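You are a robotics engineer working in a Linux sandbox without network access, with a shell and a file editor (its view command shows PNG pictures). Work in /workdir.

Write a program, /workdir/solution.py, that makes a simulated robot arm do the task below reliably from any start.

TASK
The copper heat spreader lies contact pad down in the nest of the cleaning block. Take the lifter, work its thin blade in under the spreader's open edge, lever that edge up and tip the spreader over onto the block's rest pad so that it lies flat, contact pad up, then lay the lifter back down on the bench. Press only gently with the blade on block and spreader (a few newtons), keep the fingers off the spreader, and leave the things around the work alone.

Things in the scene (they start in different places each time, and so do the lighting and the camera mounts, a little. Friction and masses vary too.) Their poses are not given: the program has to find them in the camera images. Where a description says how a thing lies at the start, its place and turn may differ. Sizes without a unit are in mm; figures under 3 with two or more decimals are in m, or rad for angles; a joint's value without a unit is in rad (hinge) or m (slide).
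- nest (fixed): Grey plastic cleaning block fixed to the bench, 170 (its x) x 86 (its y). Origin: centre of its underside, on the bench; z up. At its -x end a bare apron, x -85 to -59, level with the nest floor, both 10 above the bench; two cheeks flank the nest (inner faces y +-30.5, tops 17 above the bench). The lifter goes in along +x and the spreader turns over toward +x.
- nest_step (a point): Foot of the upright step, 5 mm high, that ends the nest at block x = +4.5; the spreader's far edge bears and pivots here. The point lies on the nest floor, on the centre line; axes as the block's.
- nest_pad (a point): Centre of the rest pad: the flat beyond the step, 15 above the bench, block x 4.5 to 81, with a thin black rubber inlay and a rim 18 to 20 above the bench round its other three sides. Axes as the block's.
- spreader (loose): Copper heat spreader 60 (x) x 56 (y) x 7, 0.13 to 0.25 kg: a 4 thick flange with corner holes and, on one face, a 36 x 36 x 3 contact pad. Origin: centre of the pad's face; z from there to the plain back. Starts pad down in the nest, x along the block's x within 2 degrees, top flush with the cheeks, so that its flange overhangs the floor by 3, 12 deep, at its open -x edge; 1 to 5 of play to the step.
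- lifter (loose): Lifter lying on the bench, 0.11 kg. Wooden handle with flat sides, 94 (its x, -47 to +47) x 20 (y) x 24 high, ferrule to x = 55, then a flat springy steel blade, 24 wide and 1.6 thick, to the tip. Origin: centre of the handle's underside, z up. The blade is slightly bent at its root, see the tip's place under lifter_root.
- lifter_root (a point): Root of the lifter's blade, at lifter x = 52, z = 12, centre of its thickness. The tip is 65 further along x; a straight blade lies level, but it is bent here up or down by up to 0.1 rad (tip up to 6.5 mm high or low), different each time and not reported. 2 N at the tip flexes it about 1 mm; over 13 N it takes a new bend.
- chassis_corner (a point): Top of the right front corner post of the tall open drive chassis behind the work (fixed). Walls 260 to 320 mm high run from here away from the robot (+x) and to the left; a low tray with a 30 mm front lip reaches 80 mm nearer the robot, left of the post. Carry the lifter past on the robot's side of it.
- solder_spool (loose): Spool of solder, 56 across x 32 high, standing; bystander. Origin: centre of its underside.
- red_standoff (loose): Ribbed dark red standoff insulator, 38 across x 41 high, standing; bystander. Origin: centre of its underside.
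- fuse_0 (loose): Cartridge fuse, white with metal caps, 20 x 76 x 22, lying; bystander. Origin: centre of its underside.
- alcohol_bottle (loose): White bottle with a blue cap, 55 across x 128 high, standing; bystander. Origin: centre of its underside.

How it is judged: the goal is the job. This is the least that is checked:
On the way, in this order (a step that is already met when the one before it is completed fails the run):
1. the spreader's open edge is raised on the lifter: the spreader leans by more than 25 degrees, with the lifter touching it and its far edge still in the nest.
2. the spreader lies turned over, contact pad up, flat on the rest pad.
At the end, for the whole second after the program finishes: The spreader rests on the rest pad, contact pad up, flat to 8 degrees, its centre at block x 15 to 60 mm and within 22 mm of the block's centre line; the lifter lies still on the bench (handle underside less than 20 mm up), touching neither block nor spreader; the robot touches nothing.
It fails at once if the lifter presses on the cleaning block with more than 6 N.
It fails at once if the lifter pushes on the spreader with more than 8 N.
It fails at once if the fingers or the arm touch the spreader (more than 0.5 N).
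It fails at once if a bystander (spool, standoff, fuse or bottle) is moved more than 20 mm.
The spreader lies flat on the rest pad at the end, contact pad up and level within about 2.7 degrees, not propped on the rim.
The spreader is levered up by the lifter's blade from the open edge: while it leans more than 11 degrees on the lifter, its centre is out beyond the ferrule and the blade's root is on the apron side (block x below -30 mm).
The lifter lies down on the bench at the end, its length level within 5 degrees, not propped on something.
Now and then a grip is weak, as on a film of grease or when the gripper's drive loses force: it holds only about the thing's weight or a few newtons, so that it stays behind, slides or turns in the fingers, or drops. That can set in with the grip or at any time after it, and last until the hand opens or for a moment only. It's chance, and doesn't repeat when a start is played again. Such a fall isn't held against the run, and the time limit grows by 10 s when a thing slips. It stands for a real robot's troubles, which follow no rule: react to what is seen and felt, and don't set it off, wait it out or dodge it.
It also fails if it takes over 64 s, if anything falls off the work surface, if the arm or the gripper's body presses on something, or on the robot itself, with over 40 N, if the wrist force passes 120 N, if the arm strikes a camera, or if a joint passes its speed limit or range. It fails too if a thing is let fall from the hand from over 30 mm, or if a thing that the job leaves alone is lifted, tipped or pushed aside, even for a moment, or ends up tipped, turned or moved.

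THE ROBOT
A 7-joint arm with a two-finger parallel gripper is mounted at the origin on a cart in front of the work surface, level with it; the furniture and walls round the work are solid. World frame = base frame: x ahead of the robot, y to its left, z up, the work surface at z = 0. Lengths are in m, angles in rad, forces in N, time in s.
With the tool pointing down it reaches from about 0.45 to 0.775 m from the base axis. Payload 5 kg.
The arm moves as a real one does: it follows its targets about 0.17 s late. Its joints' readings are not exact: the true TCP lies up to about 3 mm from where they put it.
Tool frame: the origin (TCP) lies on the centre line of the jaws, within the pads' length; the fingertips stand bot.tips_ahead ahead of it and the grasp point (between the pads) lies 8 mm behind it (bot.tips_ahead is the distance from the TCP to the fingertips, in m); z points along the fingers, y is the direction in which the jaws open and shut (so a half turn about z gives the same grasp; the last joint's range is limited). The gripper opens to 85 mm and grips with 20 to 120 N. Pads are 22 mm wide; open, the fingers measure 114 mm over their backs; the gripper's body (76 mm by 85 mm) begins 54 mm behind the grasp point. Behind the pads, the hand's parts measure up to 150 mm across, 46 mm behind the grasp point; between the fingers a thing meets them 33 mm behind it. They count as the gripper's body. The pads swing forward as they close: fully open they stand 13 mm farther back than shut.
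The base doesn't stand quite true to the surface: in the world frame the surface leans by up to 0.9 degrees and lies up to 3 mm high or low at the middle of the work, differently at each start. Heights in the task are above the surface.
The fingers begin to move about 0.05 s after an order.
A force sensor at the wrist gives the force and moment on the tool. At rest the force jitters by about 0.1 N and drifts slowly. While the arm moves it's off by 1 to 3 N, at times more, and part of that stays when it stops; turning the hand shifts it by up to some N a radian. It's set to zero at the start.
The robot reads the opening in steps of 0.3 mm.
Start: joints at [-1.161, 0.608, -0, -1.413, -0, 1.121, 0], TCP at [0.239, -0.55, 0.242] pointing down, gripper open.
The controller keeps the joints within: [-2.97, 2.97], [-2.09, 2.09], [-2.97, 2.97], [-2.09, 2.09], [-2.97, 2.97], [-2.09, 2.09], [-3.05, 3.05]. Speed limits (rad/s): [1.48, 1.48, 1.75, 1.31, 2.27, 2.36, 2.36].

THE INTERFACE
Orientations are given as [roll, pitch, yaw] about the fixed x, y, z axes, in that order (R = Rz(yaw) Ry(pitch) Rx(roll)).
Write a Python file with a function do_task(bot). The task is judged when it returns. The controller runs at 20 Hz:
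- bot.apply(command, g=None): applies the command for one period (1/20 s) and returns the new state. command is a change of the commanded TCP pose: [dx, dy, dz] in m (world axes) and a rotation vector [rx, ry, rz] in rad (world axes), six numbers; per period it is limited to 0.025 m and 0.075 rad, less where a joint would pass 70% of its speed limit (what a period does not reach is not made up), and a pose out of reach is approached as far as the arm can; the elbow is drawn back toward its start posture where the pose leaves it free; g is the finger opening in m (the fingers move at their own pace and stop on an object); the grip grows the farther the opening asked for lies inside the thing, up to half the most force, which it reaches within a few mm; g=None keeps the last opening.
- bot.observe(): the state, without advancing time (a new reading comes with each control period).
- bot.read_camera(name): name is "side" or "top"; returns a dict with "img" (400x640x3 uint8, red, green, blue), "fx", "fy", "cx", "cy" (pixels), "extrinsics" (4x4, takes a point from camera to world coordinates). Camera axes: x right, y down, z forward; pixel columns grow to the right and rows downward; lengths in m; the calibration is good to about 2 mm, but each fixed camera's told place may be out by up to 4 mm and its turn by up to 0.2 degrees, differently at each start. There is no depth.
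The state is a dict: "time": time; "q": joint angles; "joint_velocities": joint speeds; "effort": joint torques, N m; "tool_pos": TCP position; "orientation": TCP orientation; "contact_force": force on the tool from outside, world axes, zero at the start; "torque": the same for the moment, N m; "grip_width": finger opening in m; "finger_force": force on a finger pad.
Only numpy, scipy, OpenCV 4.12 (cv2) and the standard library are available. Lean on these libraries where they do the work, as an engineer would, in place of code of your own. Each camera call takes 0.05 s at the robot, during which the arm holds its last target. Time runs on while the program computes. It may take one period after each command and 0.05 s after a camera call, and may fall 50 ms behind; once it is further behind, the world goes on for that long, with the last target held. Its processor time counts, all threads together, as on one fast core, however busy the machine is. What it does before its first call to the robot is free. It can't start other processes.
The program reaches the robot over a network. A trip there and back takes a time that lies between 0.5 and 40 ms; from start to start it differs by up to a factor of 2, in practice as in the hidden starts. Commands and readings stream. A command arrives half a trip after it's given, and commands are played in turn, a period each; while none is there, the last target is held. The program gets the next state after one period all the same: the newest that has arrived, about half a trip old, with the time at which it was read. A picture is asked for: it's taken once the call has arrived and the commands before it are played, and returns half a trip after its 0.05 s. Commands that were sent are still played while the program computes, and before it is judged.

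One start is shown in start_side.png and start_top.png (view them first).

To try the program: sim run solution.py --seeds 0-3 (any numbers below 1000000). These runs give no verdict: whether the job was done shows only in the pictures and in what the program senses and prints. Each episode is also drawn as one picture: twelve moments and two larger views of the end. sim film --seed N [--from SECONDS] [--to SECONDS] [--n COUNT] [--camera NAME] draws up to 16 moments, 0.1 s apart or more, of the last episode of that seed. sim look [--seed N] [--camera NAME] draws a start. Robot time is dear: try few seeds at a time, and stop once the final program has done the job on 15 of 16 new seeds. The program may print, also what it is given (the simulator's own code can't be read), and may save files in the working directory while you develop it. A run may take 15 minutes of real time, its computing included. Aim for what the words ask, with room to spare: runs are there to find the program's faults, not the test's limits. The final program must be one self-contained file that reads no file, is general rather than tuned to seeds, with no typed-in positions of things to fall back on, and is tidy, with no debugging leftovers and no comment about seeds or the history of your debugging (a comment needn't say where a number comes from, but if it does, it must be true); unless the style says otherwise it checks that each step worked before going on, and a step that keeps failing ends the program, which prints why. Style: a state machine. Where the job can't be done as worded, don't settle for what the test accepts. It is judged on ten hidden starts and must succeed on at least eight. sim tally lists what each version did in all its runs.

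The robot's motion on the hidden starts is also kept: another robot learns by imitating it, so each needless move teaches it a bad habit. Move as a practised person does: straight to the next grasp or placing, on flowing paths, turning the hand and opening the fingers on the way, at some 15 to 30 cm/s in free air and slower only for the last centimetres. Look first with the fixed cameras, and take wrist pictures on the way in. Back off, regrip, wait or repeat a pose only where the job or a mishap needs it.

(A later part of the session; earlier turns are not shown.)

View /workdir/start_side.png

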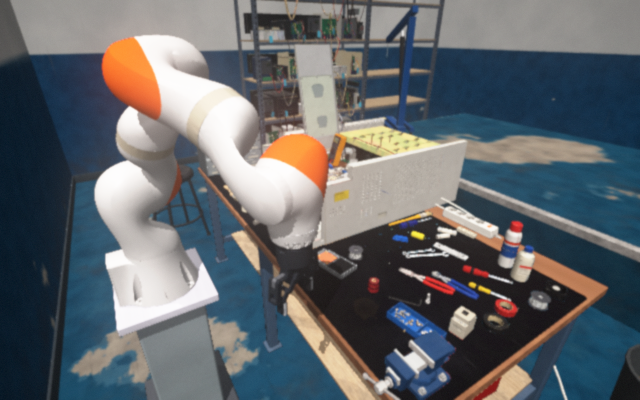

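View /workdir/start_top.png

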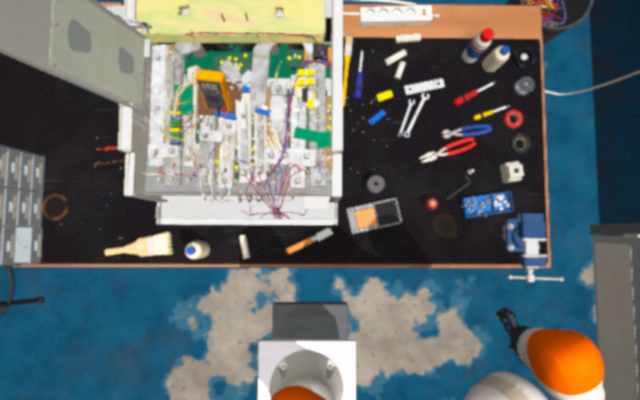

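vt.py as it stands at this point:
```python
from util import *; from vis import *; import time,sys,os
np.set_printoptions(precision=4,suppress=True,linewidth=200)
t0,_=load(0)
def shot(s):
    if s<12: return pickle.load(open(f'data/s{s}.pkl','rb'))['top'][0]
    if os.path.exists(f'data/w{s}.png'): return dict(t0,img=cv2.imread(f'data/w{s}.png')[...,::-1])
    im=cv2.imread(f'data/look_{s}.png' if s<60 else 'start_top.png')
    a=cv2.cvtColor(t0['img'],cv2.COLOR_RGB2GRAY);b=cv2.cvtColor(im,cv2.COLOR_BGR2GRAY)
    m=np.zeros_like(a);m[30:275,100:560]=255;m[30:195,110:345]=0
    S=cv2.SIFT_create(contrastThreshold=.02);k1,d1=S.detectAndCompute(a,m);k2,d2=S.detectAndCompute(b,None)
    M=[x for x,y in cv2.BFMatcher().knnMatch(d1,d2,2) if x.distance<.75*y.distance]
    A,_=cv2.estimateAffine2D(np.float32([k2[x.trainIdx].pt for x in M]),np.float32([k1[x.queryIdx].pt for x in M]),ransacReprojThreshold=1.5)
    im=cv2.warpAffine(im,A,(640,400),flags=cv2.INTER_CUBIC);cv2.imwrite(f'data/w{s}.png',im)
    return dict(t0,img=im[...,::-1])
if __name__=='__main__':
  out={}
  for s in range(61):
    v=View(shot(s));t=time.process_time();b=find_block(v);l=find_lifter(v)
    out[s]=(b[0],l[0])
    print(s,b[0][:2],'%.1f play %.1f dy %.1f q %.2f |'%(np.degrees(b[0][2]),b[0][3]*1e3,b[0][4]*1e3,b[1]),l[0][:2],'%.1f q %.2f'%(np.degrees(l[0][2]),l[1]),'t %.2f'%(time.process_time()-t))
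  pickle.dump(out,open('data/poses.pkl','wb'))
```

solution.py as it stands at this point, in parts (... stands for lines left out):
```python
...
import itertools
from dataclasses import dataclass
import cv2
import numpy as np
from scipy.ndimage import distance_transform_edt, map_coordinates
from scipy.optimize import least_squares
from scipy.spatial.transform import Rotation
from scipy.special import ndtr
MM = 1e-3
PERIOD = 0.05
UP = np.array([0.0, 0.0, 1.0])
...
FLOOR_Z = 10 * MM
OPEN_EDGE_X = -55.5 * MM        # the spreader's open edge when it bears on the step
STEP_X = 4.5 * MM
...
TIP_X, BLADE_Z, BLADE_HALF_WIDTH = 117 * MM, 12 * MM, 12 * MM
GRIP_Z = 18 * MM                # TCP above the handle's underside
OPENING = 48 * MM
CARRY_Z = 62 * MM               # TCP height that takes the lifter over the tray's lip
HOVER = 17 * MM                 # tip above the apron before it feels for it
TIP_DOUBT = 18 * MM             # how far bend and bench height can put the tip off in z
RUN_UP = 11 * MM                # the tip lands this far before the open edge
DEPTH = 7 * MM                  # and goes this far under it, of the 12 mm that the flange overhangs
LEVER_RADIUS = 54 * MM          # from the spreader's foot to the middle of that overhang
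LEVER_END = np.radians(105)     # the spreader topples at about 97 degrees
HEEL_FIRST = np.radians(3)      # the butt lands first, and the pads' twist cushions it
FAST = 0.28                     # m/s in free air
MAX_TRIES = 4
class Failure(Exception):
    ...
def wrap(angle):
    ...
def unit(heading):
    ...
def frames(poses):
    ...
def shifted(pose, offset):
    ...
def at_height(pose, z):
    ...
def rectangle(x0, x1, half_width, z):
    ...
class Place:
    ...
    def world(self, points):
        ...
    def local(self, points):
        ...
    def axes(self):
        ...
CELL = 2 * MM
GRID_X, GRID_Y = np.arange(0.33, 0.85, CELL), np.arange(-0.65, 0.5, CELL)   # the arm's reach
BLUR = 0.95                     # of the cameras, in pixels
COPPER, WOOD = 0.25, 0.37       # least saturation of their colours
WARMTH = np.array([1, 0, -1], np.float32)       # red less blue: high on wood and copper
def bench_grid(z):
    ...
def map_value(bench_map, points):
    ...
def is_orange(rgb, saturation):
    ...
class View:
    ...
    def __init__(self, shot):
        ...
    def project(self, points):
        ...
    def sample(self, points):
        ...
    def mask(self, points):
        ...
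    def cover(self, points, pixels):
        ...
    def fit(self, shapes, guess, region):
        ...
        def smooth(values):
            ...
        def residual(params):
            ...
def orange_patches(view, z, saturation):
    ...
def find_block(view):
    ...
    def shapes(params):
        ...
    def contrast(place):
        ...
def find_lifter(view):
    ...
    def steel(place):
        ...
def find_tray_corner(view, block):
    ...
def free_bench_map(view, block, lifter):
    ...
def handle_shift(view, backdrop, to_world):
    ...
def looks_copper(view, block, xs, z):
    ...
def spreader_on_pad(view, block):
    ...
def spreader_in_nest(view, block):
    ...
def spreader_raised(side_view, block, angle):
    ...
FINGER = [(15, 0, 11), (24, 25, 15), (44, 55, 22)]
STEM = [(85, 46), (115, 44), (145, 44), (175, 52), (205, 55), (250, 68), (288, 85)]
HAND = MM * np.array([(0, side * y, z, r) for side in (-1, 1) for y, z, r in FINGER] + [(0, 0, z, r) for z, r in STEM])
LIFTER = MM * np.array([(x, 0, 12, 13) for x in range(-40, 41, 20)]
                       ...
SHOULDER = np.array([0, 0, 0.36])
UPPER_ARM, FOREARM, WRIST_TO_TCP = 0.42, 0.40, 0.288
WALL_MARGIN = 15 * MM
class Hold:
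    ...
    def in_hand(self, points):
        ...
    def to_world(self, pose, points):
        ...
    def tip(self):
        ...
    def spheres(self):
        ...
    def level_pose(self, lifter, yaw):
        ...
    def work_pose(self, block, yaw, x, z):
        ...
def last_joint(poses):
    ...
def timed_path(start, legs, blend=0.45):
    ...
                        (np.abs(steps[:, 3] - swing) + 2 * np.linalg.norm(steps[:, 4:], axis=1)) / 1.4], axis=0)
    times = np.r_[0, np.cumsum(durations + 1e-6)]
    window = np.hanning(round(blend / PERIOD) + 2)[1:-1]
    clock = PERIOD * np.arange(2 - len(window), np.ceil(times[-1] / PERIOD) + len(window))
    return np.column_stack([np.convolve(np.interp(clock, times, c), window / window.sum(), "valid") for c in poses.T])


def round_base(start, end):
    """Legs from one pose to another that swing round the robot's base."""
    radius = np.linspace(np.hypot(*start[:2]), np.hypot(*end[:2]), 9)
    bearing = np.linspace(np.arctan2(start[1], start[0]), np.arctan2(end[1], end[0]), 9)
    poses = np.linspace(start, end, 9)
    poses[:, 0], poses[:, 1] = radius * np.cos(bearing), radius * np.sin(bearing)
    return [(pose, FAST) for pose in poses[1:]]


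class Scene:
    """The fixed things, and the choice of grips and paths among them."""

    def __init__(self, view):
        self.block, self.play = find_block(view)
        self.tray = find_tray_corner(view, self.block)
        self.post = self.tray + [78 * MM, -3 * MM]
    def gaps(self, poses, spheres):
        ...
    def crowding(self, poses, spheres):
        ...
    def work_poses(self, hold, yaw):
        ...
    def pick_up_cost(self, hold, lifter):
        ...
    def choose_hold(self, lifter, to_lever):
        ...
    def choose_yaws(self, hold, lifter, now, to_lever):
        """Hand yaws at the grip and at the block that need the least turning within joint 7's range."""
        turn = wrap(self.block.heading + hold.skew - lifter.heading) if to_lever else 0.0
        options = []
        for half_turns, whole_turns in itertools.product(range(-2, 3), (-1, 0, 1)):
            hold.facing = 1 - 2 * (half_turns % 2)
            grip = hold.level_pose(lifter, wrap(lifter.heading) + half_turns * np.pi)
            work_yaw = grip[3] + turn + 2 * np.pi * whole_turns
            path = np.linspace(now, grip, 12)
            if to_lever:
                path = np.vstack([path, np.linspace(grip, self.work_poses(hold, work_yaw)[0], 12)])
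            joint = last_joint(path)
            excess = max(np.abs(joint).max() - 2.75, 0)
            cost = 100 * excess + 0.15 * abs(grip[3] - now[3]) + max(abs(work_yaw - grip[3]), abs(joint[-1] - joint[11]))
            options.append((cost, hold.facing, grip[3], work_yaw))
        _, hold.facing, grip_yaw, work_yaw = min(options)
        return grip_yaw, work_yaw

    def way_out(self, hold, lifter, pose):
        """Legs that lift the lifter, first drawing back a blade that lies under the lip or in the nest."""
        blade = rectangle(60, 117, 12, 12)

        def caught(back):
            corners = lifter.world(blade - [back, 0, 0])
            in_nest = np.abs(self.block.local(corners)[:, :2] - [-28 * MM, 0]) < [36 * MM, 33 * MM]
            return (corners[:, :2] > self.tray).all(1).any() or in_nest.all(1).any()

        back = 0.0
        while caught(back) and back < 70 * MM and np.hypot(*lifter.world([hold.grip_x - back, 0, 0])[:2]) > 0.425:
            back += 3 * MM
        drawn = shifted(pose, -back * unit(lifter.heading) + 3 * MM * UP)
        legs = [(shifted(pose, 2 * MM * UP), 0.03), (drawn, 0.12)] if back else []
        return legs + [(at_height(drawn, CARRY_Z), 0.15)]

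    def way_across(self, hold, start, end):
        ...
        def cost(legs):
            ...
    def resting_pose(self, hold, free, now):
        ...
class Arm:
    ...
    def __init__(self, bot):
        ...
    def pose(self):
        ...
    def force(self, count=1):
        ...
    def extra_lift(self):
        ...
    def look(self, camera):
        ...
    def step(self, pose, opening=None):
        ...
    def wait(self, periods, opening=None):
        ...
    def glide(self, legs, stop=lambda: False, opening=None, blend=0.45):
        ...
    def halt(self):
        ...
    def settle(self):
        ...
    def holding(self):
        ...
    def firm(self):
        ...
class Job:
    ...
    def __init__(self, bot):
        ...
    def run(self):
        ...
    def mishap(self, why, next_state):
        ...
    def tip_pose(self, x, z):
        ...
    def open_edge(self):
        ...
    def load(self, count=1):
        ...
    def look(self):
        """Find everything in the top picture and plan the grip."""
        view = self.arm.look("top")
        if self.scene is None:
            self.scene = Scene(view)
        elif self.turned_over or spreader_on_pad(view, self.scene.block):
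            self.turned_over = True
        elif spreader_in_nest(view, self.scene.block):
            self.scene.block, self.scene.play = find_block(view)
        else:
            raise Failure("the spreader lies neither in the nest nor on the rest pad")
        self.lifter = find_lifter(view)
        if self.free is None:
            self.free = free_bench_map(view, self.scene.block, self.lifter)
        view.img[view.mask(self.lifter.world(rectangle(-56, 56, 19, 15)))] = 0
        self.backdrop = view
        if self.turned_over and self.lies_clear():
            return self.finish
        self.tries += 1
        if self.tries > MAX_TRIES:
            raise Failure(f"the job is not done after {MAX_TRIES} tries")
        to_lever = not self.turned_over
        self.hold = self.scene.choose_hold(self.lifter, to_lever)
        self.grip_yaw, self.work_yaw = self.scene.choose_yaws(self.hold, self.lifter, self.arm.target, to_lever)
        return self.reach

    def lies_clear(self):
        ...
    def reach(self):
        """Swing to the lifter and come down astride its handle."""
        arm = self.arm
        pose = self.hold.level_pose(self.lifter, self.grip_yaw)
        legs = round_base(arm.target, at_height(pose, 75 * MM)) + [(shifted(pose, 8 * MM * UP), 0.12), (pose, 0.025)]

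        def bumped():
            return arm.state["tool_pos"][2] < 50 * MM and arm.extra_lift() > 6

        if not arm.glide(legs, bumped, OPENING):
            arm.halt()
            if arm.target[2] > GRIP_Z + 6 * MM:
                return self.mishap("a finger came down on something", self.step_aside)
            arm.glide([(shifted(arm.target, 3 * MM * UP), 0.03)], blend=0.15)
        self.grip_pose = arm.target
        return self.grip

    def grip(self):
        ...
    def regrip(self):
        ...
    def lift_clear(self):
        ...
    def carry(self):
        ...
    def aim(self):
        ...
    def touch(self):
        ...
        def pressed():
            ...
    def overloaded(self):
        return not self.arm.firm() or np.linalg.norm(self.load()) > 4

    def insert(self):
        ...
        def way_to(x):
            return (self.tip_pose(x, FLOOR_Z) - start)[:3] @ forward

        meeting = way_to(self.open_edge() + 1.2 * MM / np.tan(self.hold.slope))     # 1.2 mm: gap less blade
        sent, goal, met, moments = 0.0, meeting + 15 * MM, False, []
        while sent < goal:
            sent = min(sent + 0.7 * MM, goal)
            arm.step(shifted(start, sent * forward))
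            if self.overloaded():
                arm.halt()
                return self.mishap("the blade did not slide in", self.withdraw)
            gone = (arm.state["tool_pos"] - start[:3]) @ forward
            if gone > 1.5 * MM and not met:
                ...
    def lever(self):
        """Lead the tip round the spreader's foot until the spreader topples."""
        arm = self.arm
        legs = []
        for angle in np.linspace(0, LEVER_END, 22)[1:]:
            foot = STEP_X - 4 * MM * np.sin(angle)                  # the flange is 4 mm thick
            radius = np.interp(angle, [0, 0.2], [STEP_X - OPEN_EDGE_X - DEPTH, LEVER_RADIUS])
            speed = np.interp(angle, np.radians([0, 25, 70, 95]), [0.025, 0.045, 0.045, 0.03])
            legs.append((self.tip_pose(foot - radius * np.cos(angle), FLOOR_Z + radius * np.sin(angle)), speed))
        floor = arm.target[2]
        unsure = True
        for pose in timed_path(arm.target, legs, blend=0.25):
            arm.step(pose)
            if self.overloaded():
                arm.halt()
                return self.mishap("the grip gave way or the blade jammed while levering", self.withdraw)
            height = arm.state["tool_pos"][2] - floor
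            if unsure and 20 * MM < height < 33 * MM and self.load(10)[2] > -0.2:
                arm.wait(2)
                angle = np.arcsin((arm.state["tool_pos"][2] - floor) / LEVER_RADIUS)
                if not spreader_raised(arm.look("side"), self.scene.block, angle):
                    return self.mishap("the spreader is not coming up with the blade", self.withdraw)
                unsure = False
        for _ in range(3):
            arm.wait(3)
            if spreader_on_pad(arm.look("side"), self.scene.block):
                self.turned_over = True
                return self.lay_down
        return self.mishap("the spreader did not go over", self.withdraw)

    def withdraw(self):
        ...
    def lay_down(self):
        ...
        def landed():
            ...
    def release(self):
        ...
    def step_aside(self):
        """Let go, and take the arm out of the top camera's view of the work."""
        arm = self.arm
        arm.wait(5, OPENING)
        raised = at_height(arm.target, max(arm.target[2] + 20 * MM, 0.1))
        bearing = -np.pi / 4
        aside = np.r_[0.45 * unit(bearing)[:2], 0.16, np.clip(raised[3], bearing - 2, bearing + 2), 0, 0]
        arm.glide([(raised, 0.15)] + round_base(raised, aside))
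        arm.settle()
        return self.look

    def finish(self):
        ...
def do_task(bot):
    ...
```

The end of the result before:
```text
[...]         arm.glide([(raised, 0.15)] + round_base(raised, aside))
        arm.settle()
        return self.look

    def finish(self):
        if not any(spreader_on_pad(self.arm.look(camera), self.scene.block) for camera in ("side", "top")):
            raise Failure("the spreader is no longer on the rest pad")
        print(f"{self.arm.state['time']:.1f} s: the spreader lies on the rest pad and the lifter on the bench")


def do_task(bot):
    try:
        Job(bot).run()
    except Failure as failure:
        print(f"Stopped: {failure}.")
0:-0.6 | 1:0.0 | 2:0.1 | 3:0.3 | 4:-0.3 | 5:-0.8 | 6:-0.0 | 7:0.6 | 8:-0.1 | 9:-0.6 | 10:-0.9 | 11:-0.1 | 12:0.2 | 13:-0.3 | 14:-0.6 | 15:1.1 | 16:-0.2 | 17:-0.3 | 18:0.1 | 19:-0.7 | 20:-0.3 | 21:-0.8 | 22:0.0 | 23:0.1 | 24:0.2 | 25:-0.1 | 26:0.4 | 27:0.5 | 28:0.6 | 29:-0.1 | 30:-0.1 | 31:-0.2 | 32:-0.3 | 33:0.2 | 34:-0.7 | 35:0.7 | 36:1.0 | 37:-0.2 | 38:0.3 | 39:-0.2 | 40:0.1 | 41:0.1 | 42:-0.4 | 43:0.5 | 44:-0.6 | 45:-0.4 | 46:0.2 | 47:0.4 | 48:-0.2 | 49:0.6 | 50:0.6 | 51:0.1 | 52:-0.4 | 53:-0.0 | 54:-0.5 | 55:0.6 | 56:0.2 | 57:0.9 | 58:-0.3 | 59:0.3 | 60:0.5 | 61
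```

```bash
cd /workdir; python3 - <<'E'
t=open('solution.py').read()
def rep(a,b):
    global t
    assert t.count(a)==1,a
    t=t.replace(a,b)
rep("""        return not self.arm.firm() or np.linalg.norm(self.load()) > 4
""","""        return np.linalg.norm(self.load()) > 4
""")
rep("""            if self.overloaded():
                arm.halt()
                return self.mishap("the blade did not""","""            if self.overloaded() or not arm.firm():
                arm.halt()
                return self.mishap("the blade did not""")
rep("""            if self.overloaded():
                arm.halt()
                return self.mishap("the grip gave way or the blade jammed while levering", self.withdraw)
            height = arm.state["tool_pos"][2] - floor
""","""            height = arm.state["tool_pos"][2] - floor
            held = arm.firm() if height < 48 * MM else arm.holding()    # near upright it takes little force
            if self.overloaded() or not held:
                arm.halt()
                return self.mishap("the grip gave way or the blade jammed while levering", self.withdraw)
""")
rep("""            if unsure and 20""","""            if unsure and 20""")
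rep("""        unsure = True
""","""        unsure = True               # if the spreader's weight is not felt, one picture settles it
""")
rep("""        view.img[view.mask(self.lifter.world(rectangle(-56, 56, 19, 15)))] = 0
""","""        view.img[view.mask(self.lifter.world(rectangle(-56, 56, 19, 15)))] = 0      # the handle will be gone
""")
open('solution.py','w').write(t)
E
sed -n 460p solution.py; python3 - <<'E'
t=open('/workdir/solution.py').read()
a='''            cost = 100 * excess + 0.15 * abs(grip[3] - now[3]) + max(abs(work_yaw - grip[3]), abs(joint[-1] - joint[11]))
'''
assert a in t
t=t.replace(a,'''            carrying = max(abs(work_yaw - grip[3]), abs(joint[-1] - joint[11]))
            cost = 100 * excess + 0.15 * abs(grip[3] - now[3]) + carrying
''')
open('/workdir/solution.py','w').write(t)
E
sim run solution.py --seeds 100-107 | tee f1.log
```

```text
            cost = 100 * excess + 0.15 * abs(grip[3] - now[3]) + max(abs(work_yaw - grip[3]), abs(joint[-1] - joint[11]))
seed 100: ran (18.0 s, 0.35 s of it while the program computed)
  peaks (forces smoothed over 0.04 s; joint_speed as a share of its limit): {'wrist_N': 16.88, 'joint_speed': 0.59}
  printed:
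    16.6 s: the spreader lies on the rest pad and the lifter on the bench
seed 101: ran (18.59 s, 0.53 s of it while the program computed)
  peaks (forces smoothed over 0.04 s; joint_speed as a share of its limit): {'wrist_N': 17.23, 'joint_speed': 0.39}
  printed:
    17.2 s: the spreader lies on the rest pad and the lifter on the bench
seed 102: ran (19.68 s, 0.82 s of it while the program computed)
  peaks (forces smoothed over 0.04 s; joint_speed as a share of its limit): {'wrist_N': 13.93, 'joint_speed': 0.58}
  printed:
    18.3 s: the spreader lies on the rest pad and the lifter on the bench
seed 103: ran (18.64 s, 0.28 s of it while the program computed)
  peaks (forces smoothed over 0.04 s; joint_speed as a share of its limit): {'wrist_N': 16.08, 'joint_speed': 0.65}
  printed:
    17.3 s: the spreader lies on the rest pad and the lifter on the bench
seed 104: ran (18.47 s, 0.11 s of it while the program computed)
  peaks (forces smoothed over 0.04 s; joint_speed as a share of its limit): {'wrist_N': 16.47, 'joint_speed': 0.58}
  printed:
    17.1 s: the spreader lies on the rest pad and the lifter on the bench
seed 105: ran (17.47 s, 0.28 s of it while the program computed)
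  peaks (forces smoothed over 0.04 s; joint_speed as a share of its limit): {'wrist_N': 15.01, 'joint_speed': 0.58}
  printed:
    16.1 s: the spreader lies on the rest pad and the lifter on the bench
seed 106: ran (18.87 s, 0.17 s of it while the program computed)
  peaks (forces smoothed over 0.04 s; joint_speed as a share of its limit): {'wrist_N': 13.94, 'joint_speed': 0.68}
  printed:
    17.5 s: the spreader lies on the rest pad and the lifter on the bench
seed 107: ran (18.85 s, 0.22 s of it while the program computed)
  peaks (forces smoothed over 0.04 s; joint_speed as a share of its limit): {'wrist_N': 15.74, 'joint_speed': 0.6}
  printed:
    17.5 s: the spreader lies on the rest pad and the lifter on the bench
seed 100 drawn, picture: /workdir/pics/film_50_100.png
seed 101 drawn, picture: /workdir/pics/film_50_101.png
seed 102 drawn, picture: /workdir/pics/film_50_102.png
seed 103 drawn, picture: /workdir/pics/film_50_103.png
seed 104 drawn, picture: /workdir/pics/film_50_104.png
seed 105 drawn, picture: /workdir/pics/film_50_105.png
seed 106 drawn, picture: /workdir/pics/film_50_106.png
seed 107 drawn, picture: /workdir/pics/film_50_107.png
8 run
```

```bash
cd /workdir; sim run solution.py --seeds 108-115 | tee f2.log | grep -v drawn; python3 - <<'E'
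import re,cv2,numpy as np
f=re.findall(r'seed (\d+) drawn, picture: (\S+)',open('f1.log').read()+open('f2.log').read())
for k in(0,1):
    o=[]
    for s,p in f[8*k:8*k+8]:
        im=cv2.imread(p);a=cv2.resize(im[850:1000,270:500],(460,300),interpolation=cv2.INTER_CUBIC);b=cv2.resize(im[915:1035,835:1019],(460,300),interpolation=cv2.INTER_CUBIC)
        cv2.putText(a,s,(3,18),0,.7,(0,255,0),2);o.append(np.vstack([a,b]))
    cv2.imwrite(['z.png','z2.png'][k],np.vstack([np.hstack(o[:4]),np.hstack(o[4:])]))
E
```

View /workdir/z.png

View /workdir/z2.png

```text
seed 108: ran (18.29 s, 0.73 s of it while the program computed)
  peaks (forces smoothed over 0.04 s; joint_speed as a share of its limit): {'wrist_N': 17.62, 'joint_speed': 0.57}
  printed:
    16.9 s: the spreader lies on the rest pad and the lifter on the bench
seed 109: stopped at 3.16 s: the arm or the gripper's body pressed on something with over 40 N (gripper body on drive_chassis_c5) (3.16 s, 0.67 s of it while the program computed)
  peaks (forces smoothed over 0.04 s; joint_speed as a share of its limit): {'wrist_N': 46.45, 'joint_speed': 0.34}
seed 110: ran (19.73 s, 0.58 s of it while the program computed)
  peaks (forces smoothed over 0.04 s; joint_speed as a share of its limit): {'wrist_N': 13.76, 'joint_speed': 0.39}
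  printed:
    18.4 s: the spreader lies on the rest pad and the lifter on the bench
seed 111: ran (18.19 s, 0.84 s of it while the program computed)
  peaks (forces smoothed over 0.04 s; joint_speed as a share of its limit): {'wrist_N': 12.29, 'joint_speed': 0.49}
  printed:
    16.8 s: the spreader lies on the rest pad and the lifter on the bench
seed 112: ran (19.91 s, 0.33 s of it while the program computed)
  peaks (forces smoothed over 0.04 s; joint_speed as a share of its limit): {'wrist_N': 14.7, 'joint_speed': 0.62}
  printed:
    18.6 s: the spreader lies on the rest pad and the lifter on the bench
seed 113: ran (20.9 s, 1.08 s of it while the program computed)
  peaks (forces smoothed over 0.04 s; joint_speed as a share of its limit): {'wrist_N': 19.87, 'joint_speed': 0.44}
  printed:
    19.5 s: the spreader lies on the rest pad and the lifter on the bench
seed 114: ran (35.08 s, 0.46 s of it while the program computed)
  peaks (forces smoothed over 0.04 s; joint_speed as a share of its limit): {'wrist_N': 47.37, 'joint_speed': 0.35}
  printed:
    6.2 s: the grip gave way while carrying
    14.4 s: the grip gave way while carrying
    33.7 s: the spreader lies on the rest pad and the lifter on the bench
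seed 115: ran (19.31 s, 0.2 s of it while the program computed)
  peaks (forces smoothed over 0.04 s; joint_speed as a share of its limit): {'wrist_N': 14.13, 'joint_speed': 0.38}
  printed:
    17.9 s: the spreader lies on the rest pad and the lifter on the bench
8 run
```

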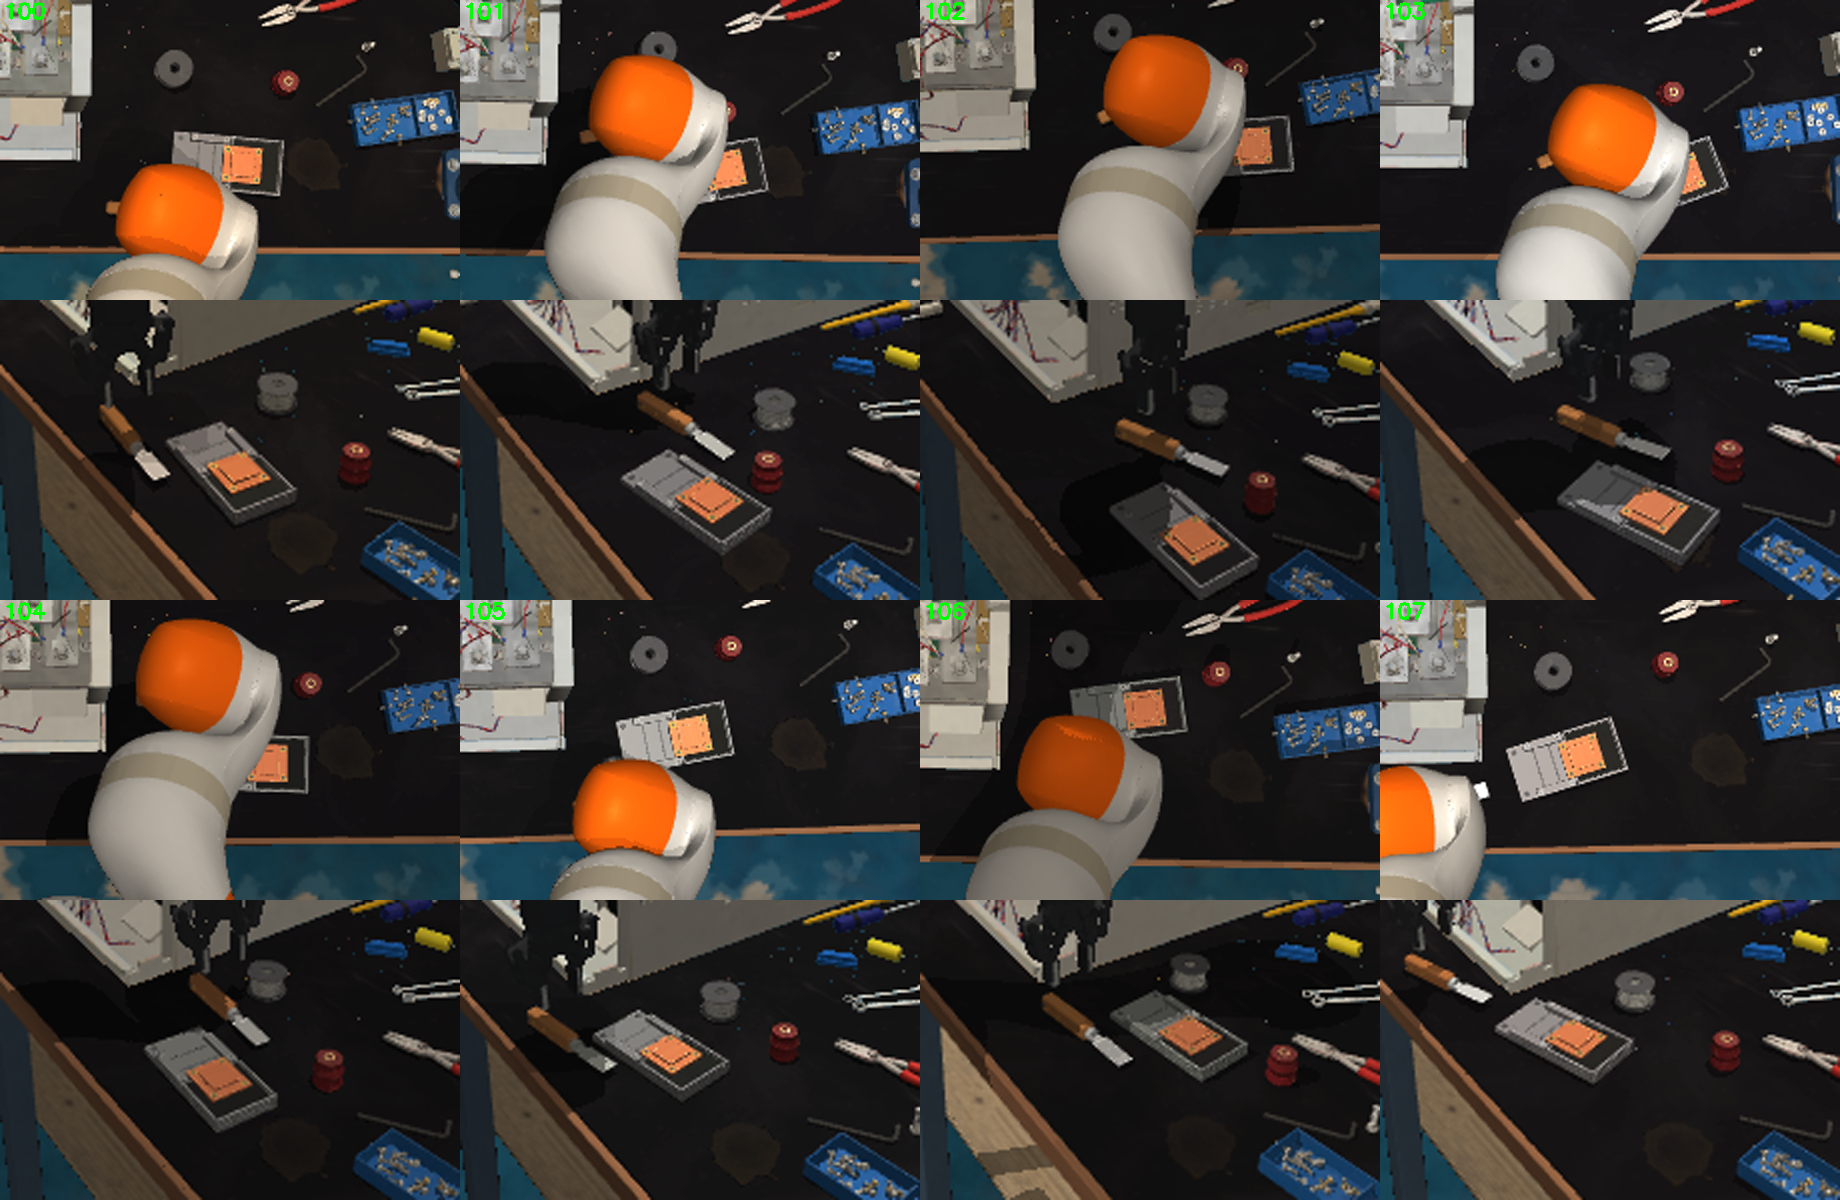

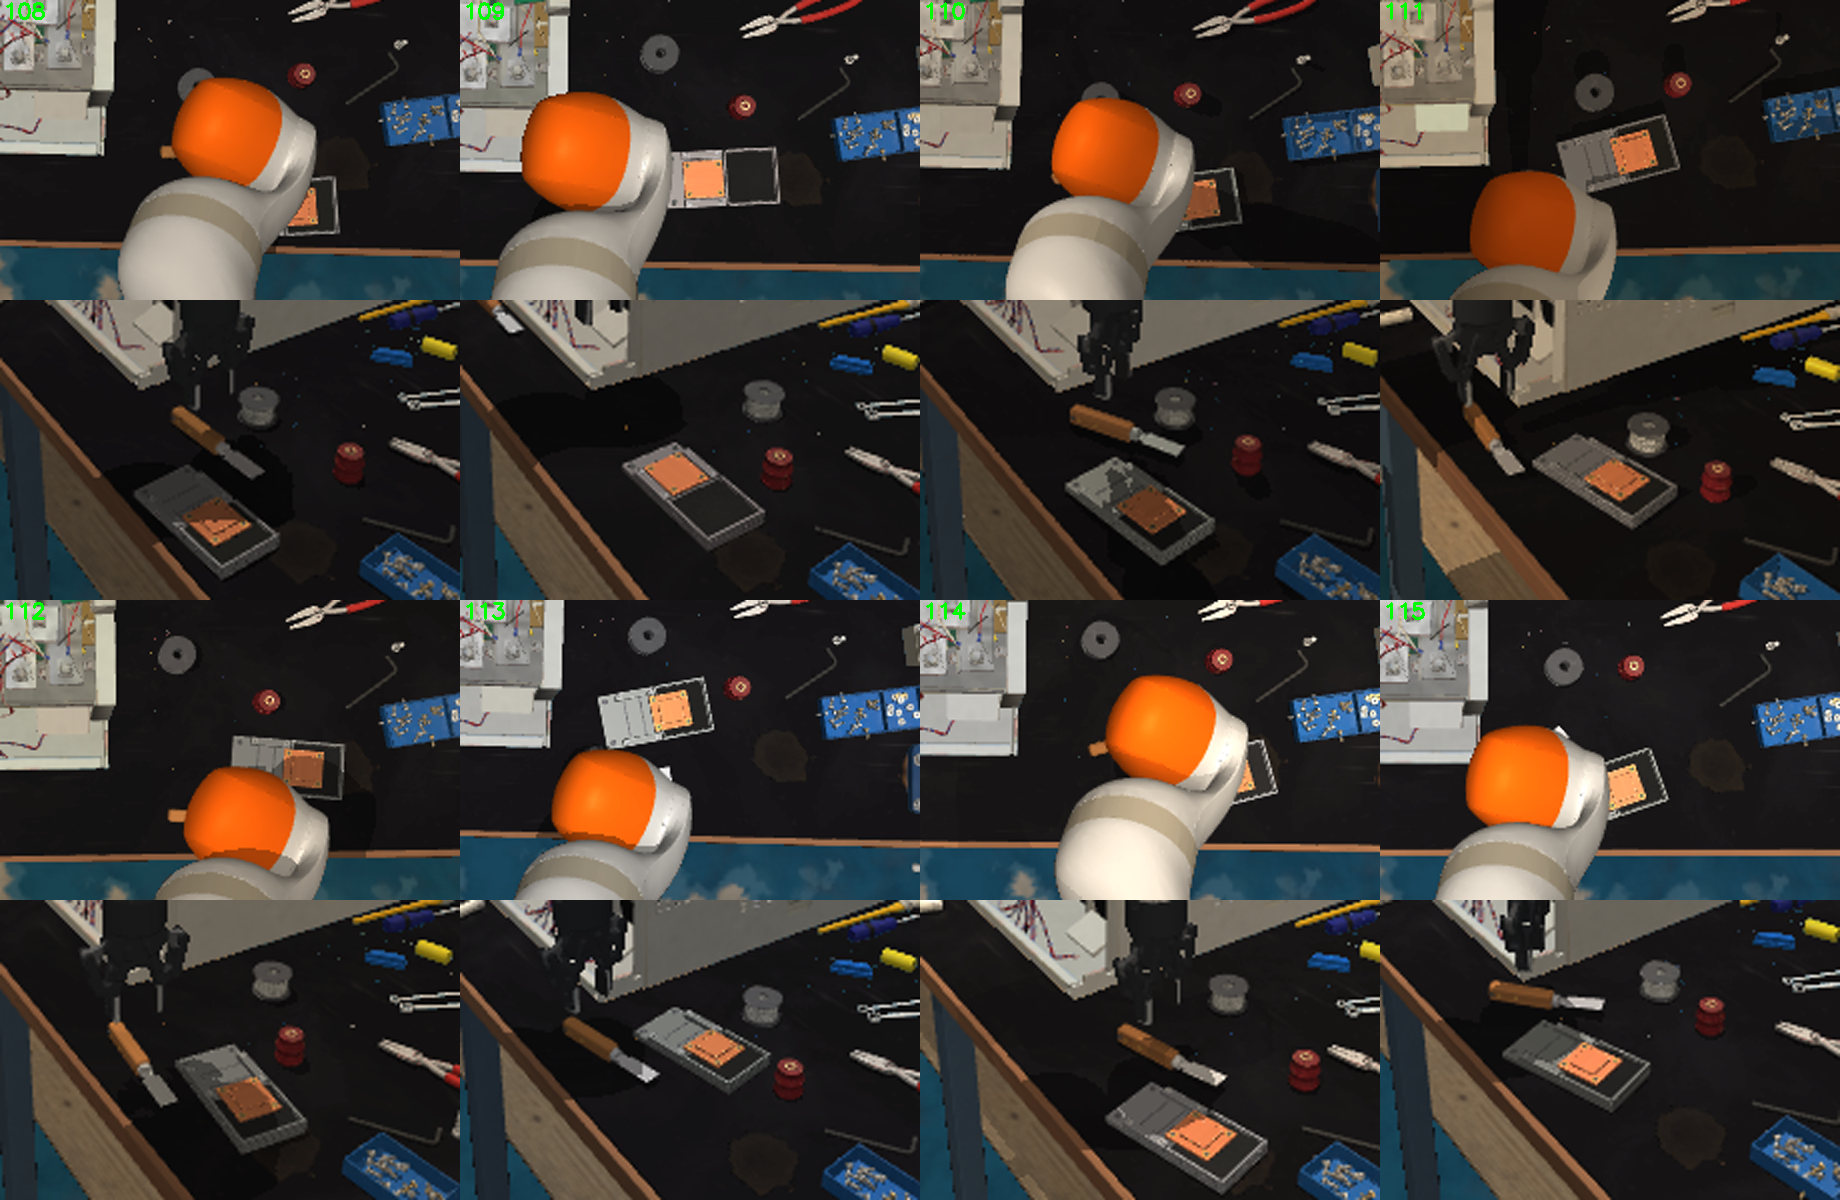

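```bash
cd /workdir; python3 - <<'E'
t=open('solution.py').read()
def rep(a,b):
    global t
    assert t.count(a)==1,a
    t=t.replace(a,b)
def between(a,b,new):
    global t
    i=t.index(a);j=t.index(b,i);t=t[:i]+new+t[j:]
between("def round_base","class Scene","")
rep("    def way_out(self",'''    def way_round(self, start, end):
        """Legs that swing the empty hand between the robot's base and the chassis, well clear of both."""
        share = np.linspace(0, 1, 17)
        radius = np.linspace(np.hypot(*start[:2]), np.hypot(*end[:2]), len(share))
        bearing = np.linspace(np.arctan2(start[1], start[0]), np.arctan2(end[1], end[0]), len(share))
        options = []
        for dip in np.arange(-0.04, 0.13, 0.01):
            poses = np.linspace(start, end, len(share))
            poses[:, :2] = ((radius - dip * np.sin(np.pi * share)) * [np.cos(bearing), np.sin(bearing)]).T
            options.append(poses)

        def cost(poses):
            length = np.linalg.norm(np.diff(poses[:, :2], axis=0), axis=1).sum()
            near_base = max(0.45 - np.hypot(poses[:, 0], poses[:, 1]).min(), 0)
            near_wall = max(40 * MM - self.gaps(poses, HAND)[0], 0)
            return length + 3 * (near_base + near_wall) + 10 * MM * self.crowding(poses, HAND)

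        return [(pose, FAST) for pose in min(options, key=cost)[1:]]

    def way_out(self''')
rep("""        legs = round_base(arm.target, at_height(pose, 75 * MM)) + [(shifted(pose, 8 * MM * UP), 0.12), (pose, 0.025)]
""","""        legs = self.scene.way_round(arm.target, at_height(pose, 75 * MM))
        legs += [(shifted(pose, 8 * MM * UP), 0.12), (pose, 0.025)]
""")
rep("round_base(raised, aside)","self.scene.way_round(raised, aside)")
open('solution.py','w').write(t)
E
cat > rnd.py <<'E'
from vt import shot
from solution import *
np.set_printoptions(precision=3,suppress=True,linewidth=200)
rng=np.random.default_rng(0);now=np.array([.239,-.55,.242,-1.161,0,0]);R=[]
SC=[]
for s in range(61):
    v=View(shot(s));S=Scene(v);l=find_lifter(v);SC.append((S,free_bench_map(v,S.block,l)))
reach=lambda p:np.linalg.norm(p[:,:3]+WRIST_TO_TCP*frames(p)[:,:,2]-SHOULDER,axis=1).min()
for i in range(900):
    S,free=SC[i%61]
    while 1:
        l=Place(rng.uniform(.435,.512),rng.uniform(-.14,.21),rng.uniform(-np.pi,np.pi));c=l.world(rectangle(-47,47,10,0))
        if c[:,0].max()<S.tray[0]-.008 and c[:,0].min()>.405 and np.hypot(l.x,l.y)>.437 and (np.abs(S.block.local(l.world(LIFTER[:,:3]))[:,:2])>[.1,.06]).any(1).all():break
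    h=S.choose_hold(l,True);gy,wy=S.choose_yaws(h,l,now,True);g=h.level_pose(l,gy);sp=np.vstack([HAND,h.spheres()])
    p0=timed_path(now,S.way_round(now,at_height(g,.075))+[(g,.1)])
    hov=h.work_pose(S.block,wy,-.0695,.027);legs=S.way_out(h,l,g);legs+=S.way_across(h,legs[-1][0],shifted(hov,.015*UP))+[(hov,.05)];p1=timed_path(g,legs)
    e=h.work_pose(S.block,wy,.016,.062);r=S.resting_pose(h,free,e);p2=timed_path(e,S.way_across(h,e,at_height(r,CARRY_Z))+[(r,.1)])
    a=np.r_[.318,-.318,.16,np.clip(gy,-2.78,1.2),0,0];p3=timed_path(at_height(g,.1),S.way_round(at_height(g,.1),a))
    a[3]=np.clip(r[3],-2.78,1.2);p4=timed_path(at_height(r,.1),S.way_round(at_height(r,.1),a));p5=timed_path(a,S.way_round(a,np.r_[r[:2],.075,r[3:]]))
    R.append([i%61,l.x,l.y,l.heading]+[S.gaps(p,q)[0] for p,q in((p0,HAND),(p1,sp),(p2,sp),(p3,HAND),(p4,HAND),(p5,HAND))]+[reach(p) for p in(p0,p1,p2,p3)]+[S.gaps(p1,h.spheres())[2],S.gaps(p2,h.spheres())[2],-abs(last_joint(np.vstack([p0,p1,p2]))).max()])
R=np.array(R)
for j,n in enumerate('wall_reach wall_carry wall_lay wall_aside wall_aside2 wall_back r_reach r_carry r_lay r_aside blk_carry blk_lay -q7'.split(),4):
    k=R[:,j].argmin();print(n,np.percentile(R[:,j],[0,1,5,50]),R[k,:4])
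E
OMP_NUM_THREADS=1 python3 rnd.py
```

```text
wall_reach [0.017 0.021 0.03  0.061] [46.     0.512 -0.014  1.533]
wall_carry [-0.002  0.004  0.015  0.037] [59.     0.478  0.13   1.331]
wall_lay [0.018 0.018 0.022 0.059] [46.     0.468  0.065 -2.371]
wall_aside [0.033 0.037 0.047 0.082] [46.     0.512 -0.014  1.533]
wall_aside2 [0.048 0.048 0.051 0.089] [46.     0.468  0.065 -2.371]
wall_back [0.041 0.041 0.045 0.089] [46.     0.468  0.065 -2.371]
r_reach [0.433 0.437 0.443 0.456] [14.     0.438  0.048 -2.066]
r_carry [0.424 0.43  0.437 0.466] [47.     0.452  0.047  0.604]
r_lay [0.463 0.463 0.471 0.579] [28.     0.487  0.11  -2.092]
r_aside [0.434 0.439 0.445 0.456] [14.     0.438  0.048 -2.066]
blk_carry [0.005 0.005 0.005 0.005] [47.     0.46   0.068 -1.864]
blk_lay [0.02  0.02  0.021 0.035] [ 0.     0.446 -0.109  1.49 ]
-q7 [-3.07  -2.717 -2.64  -1.587] [16.     0.454 -0.052  3.074]
```

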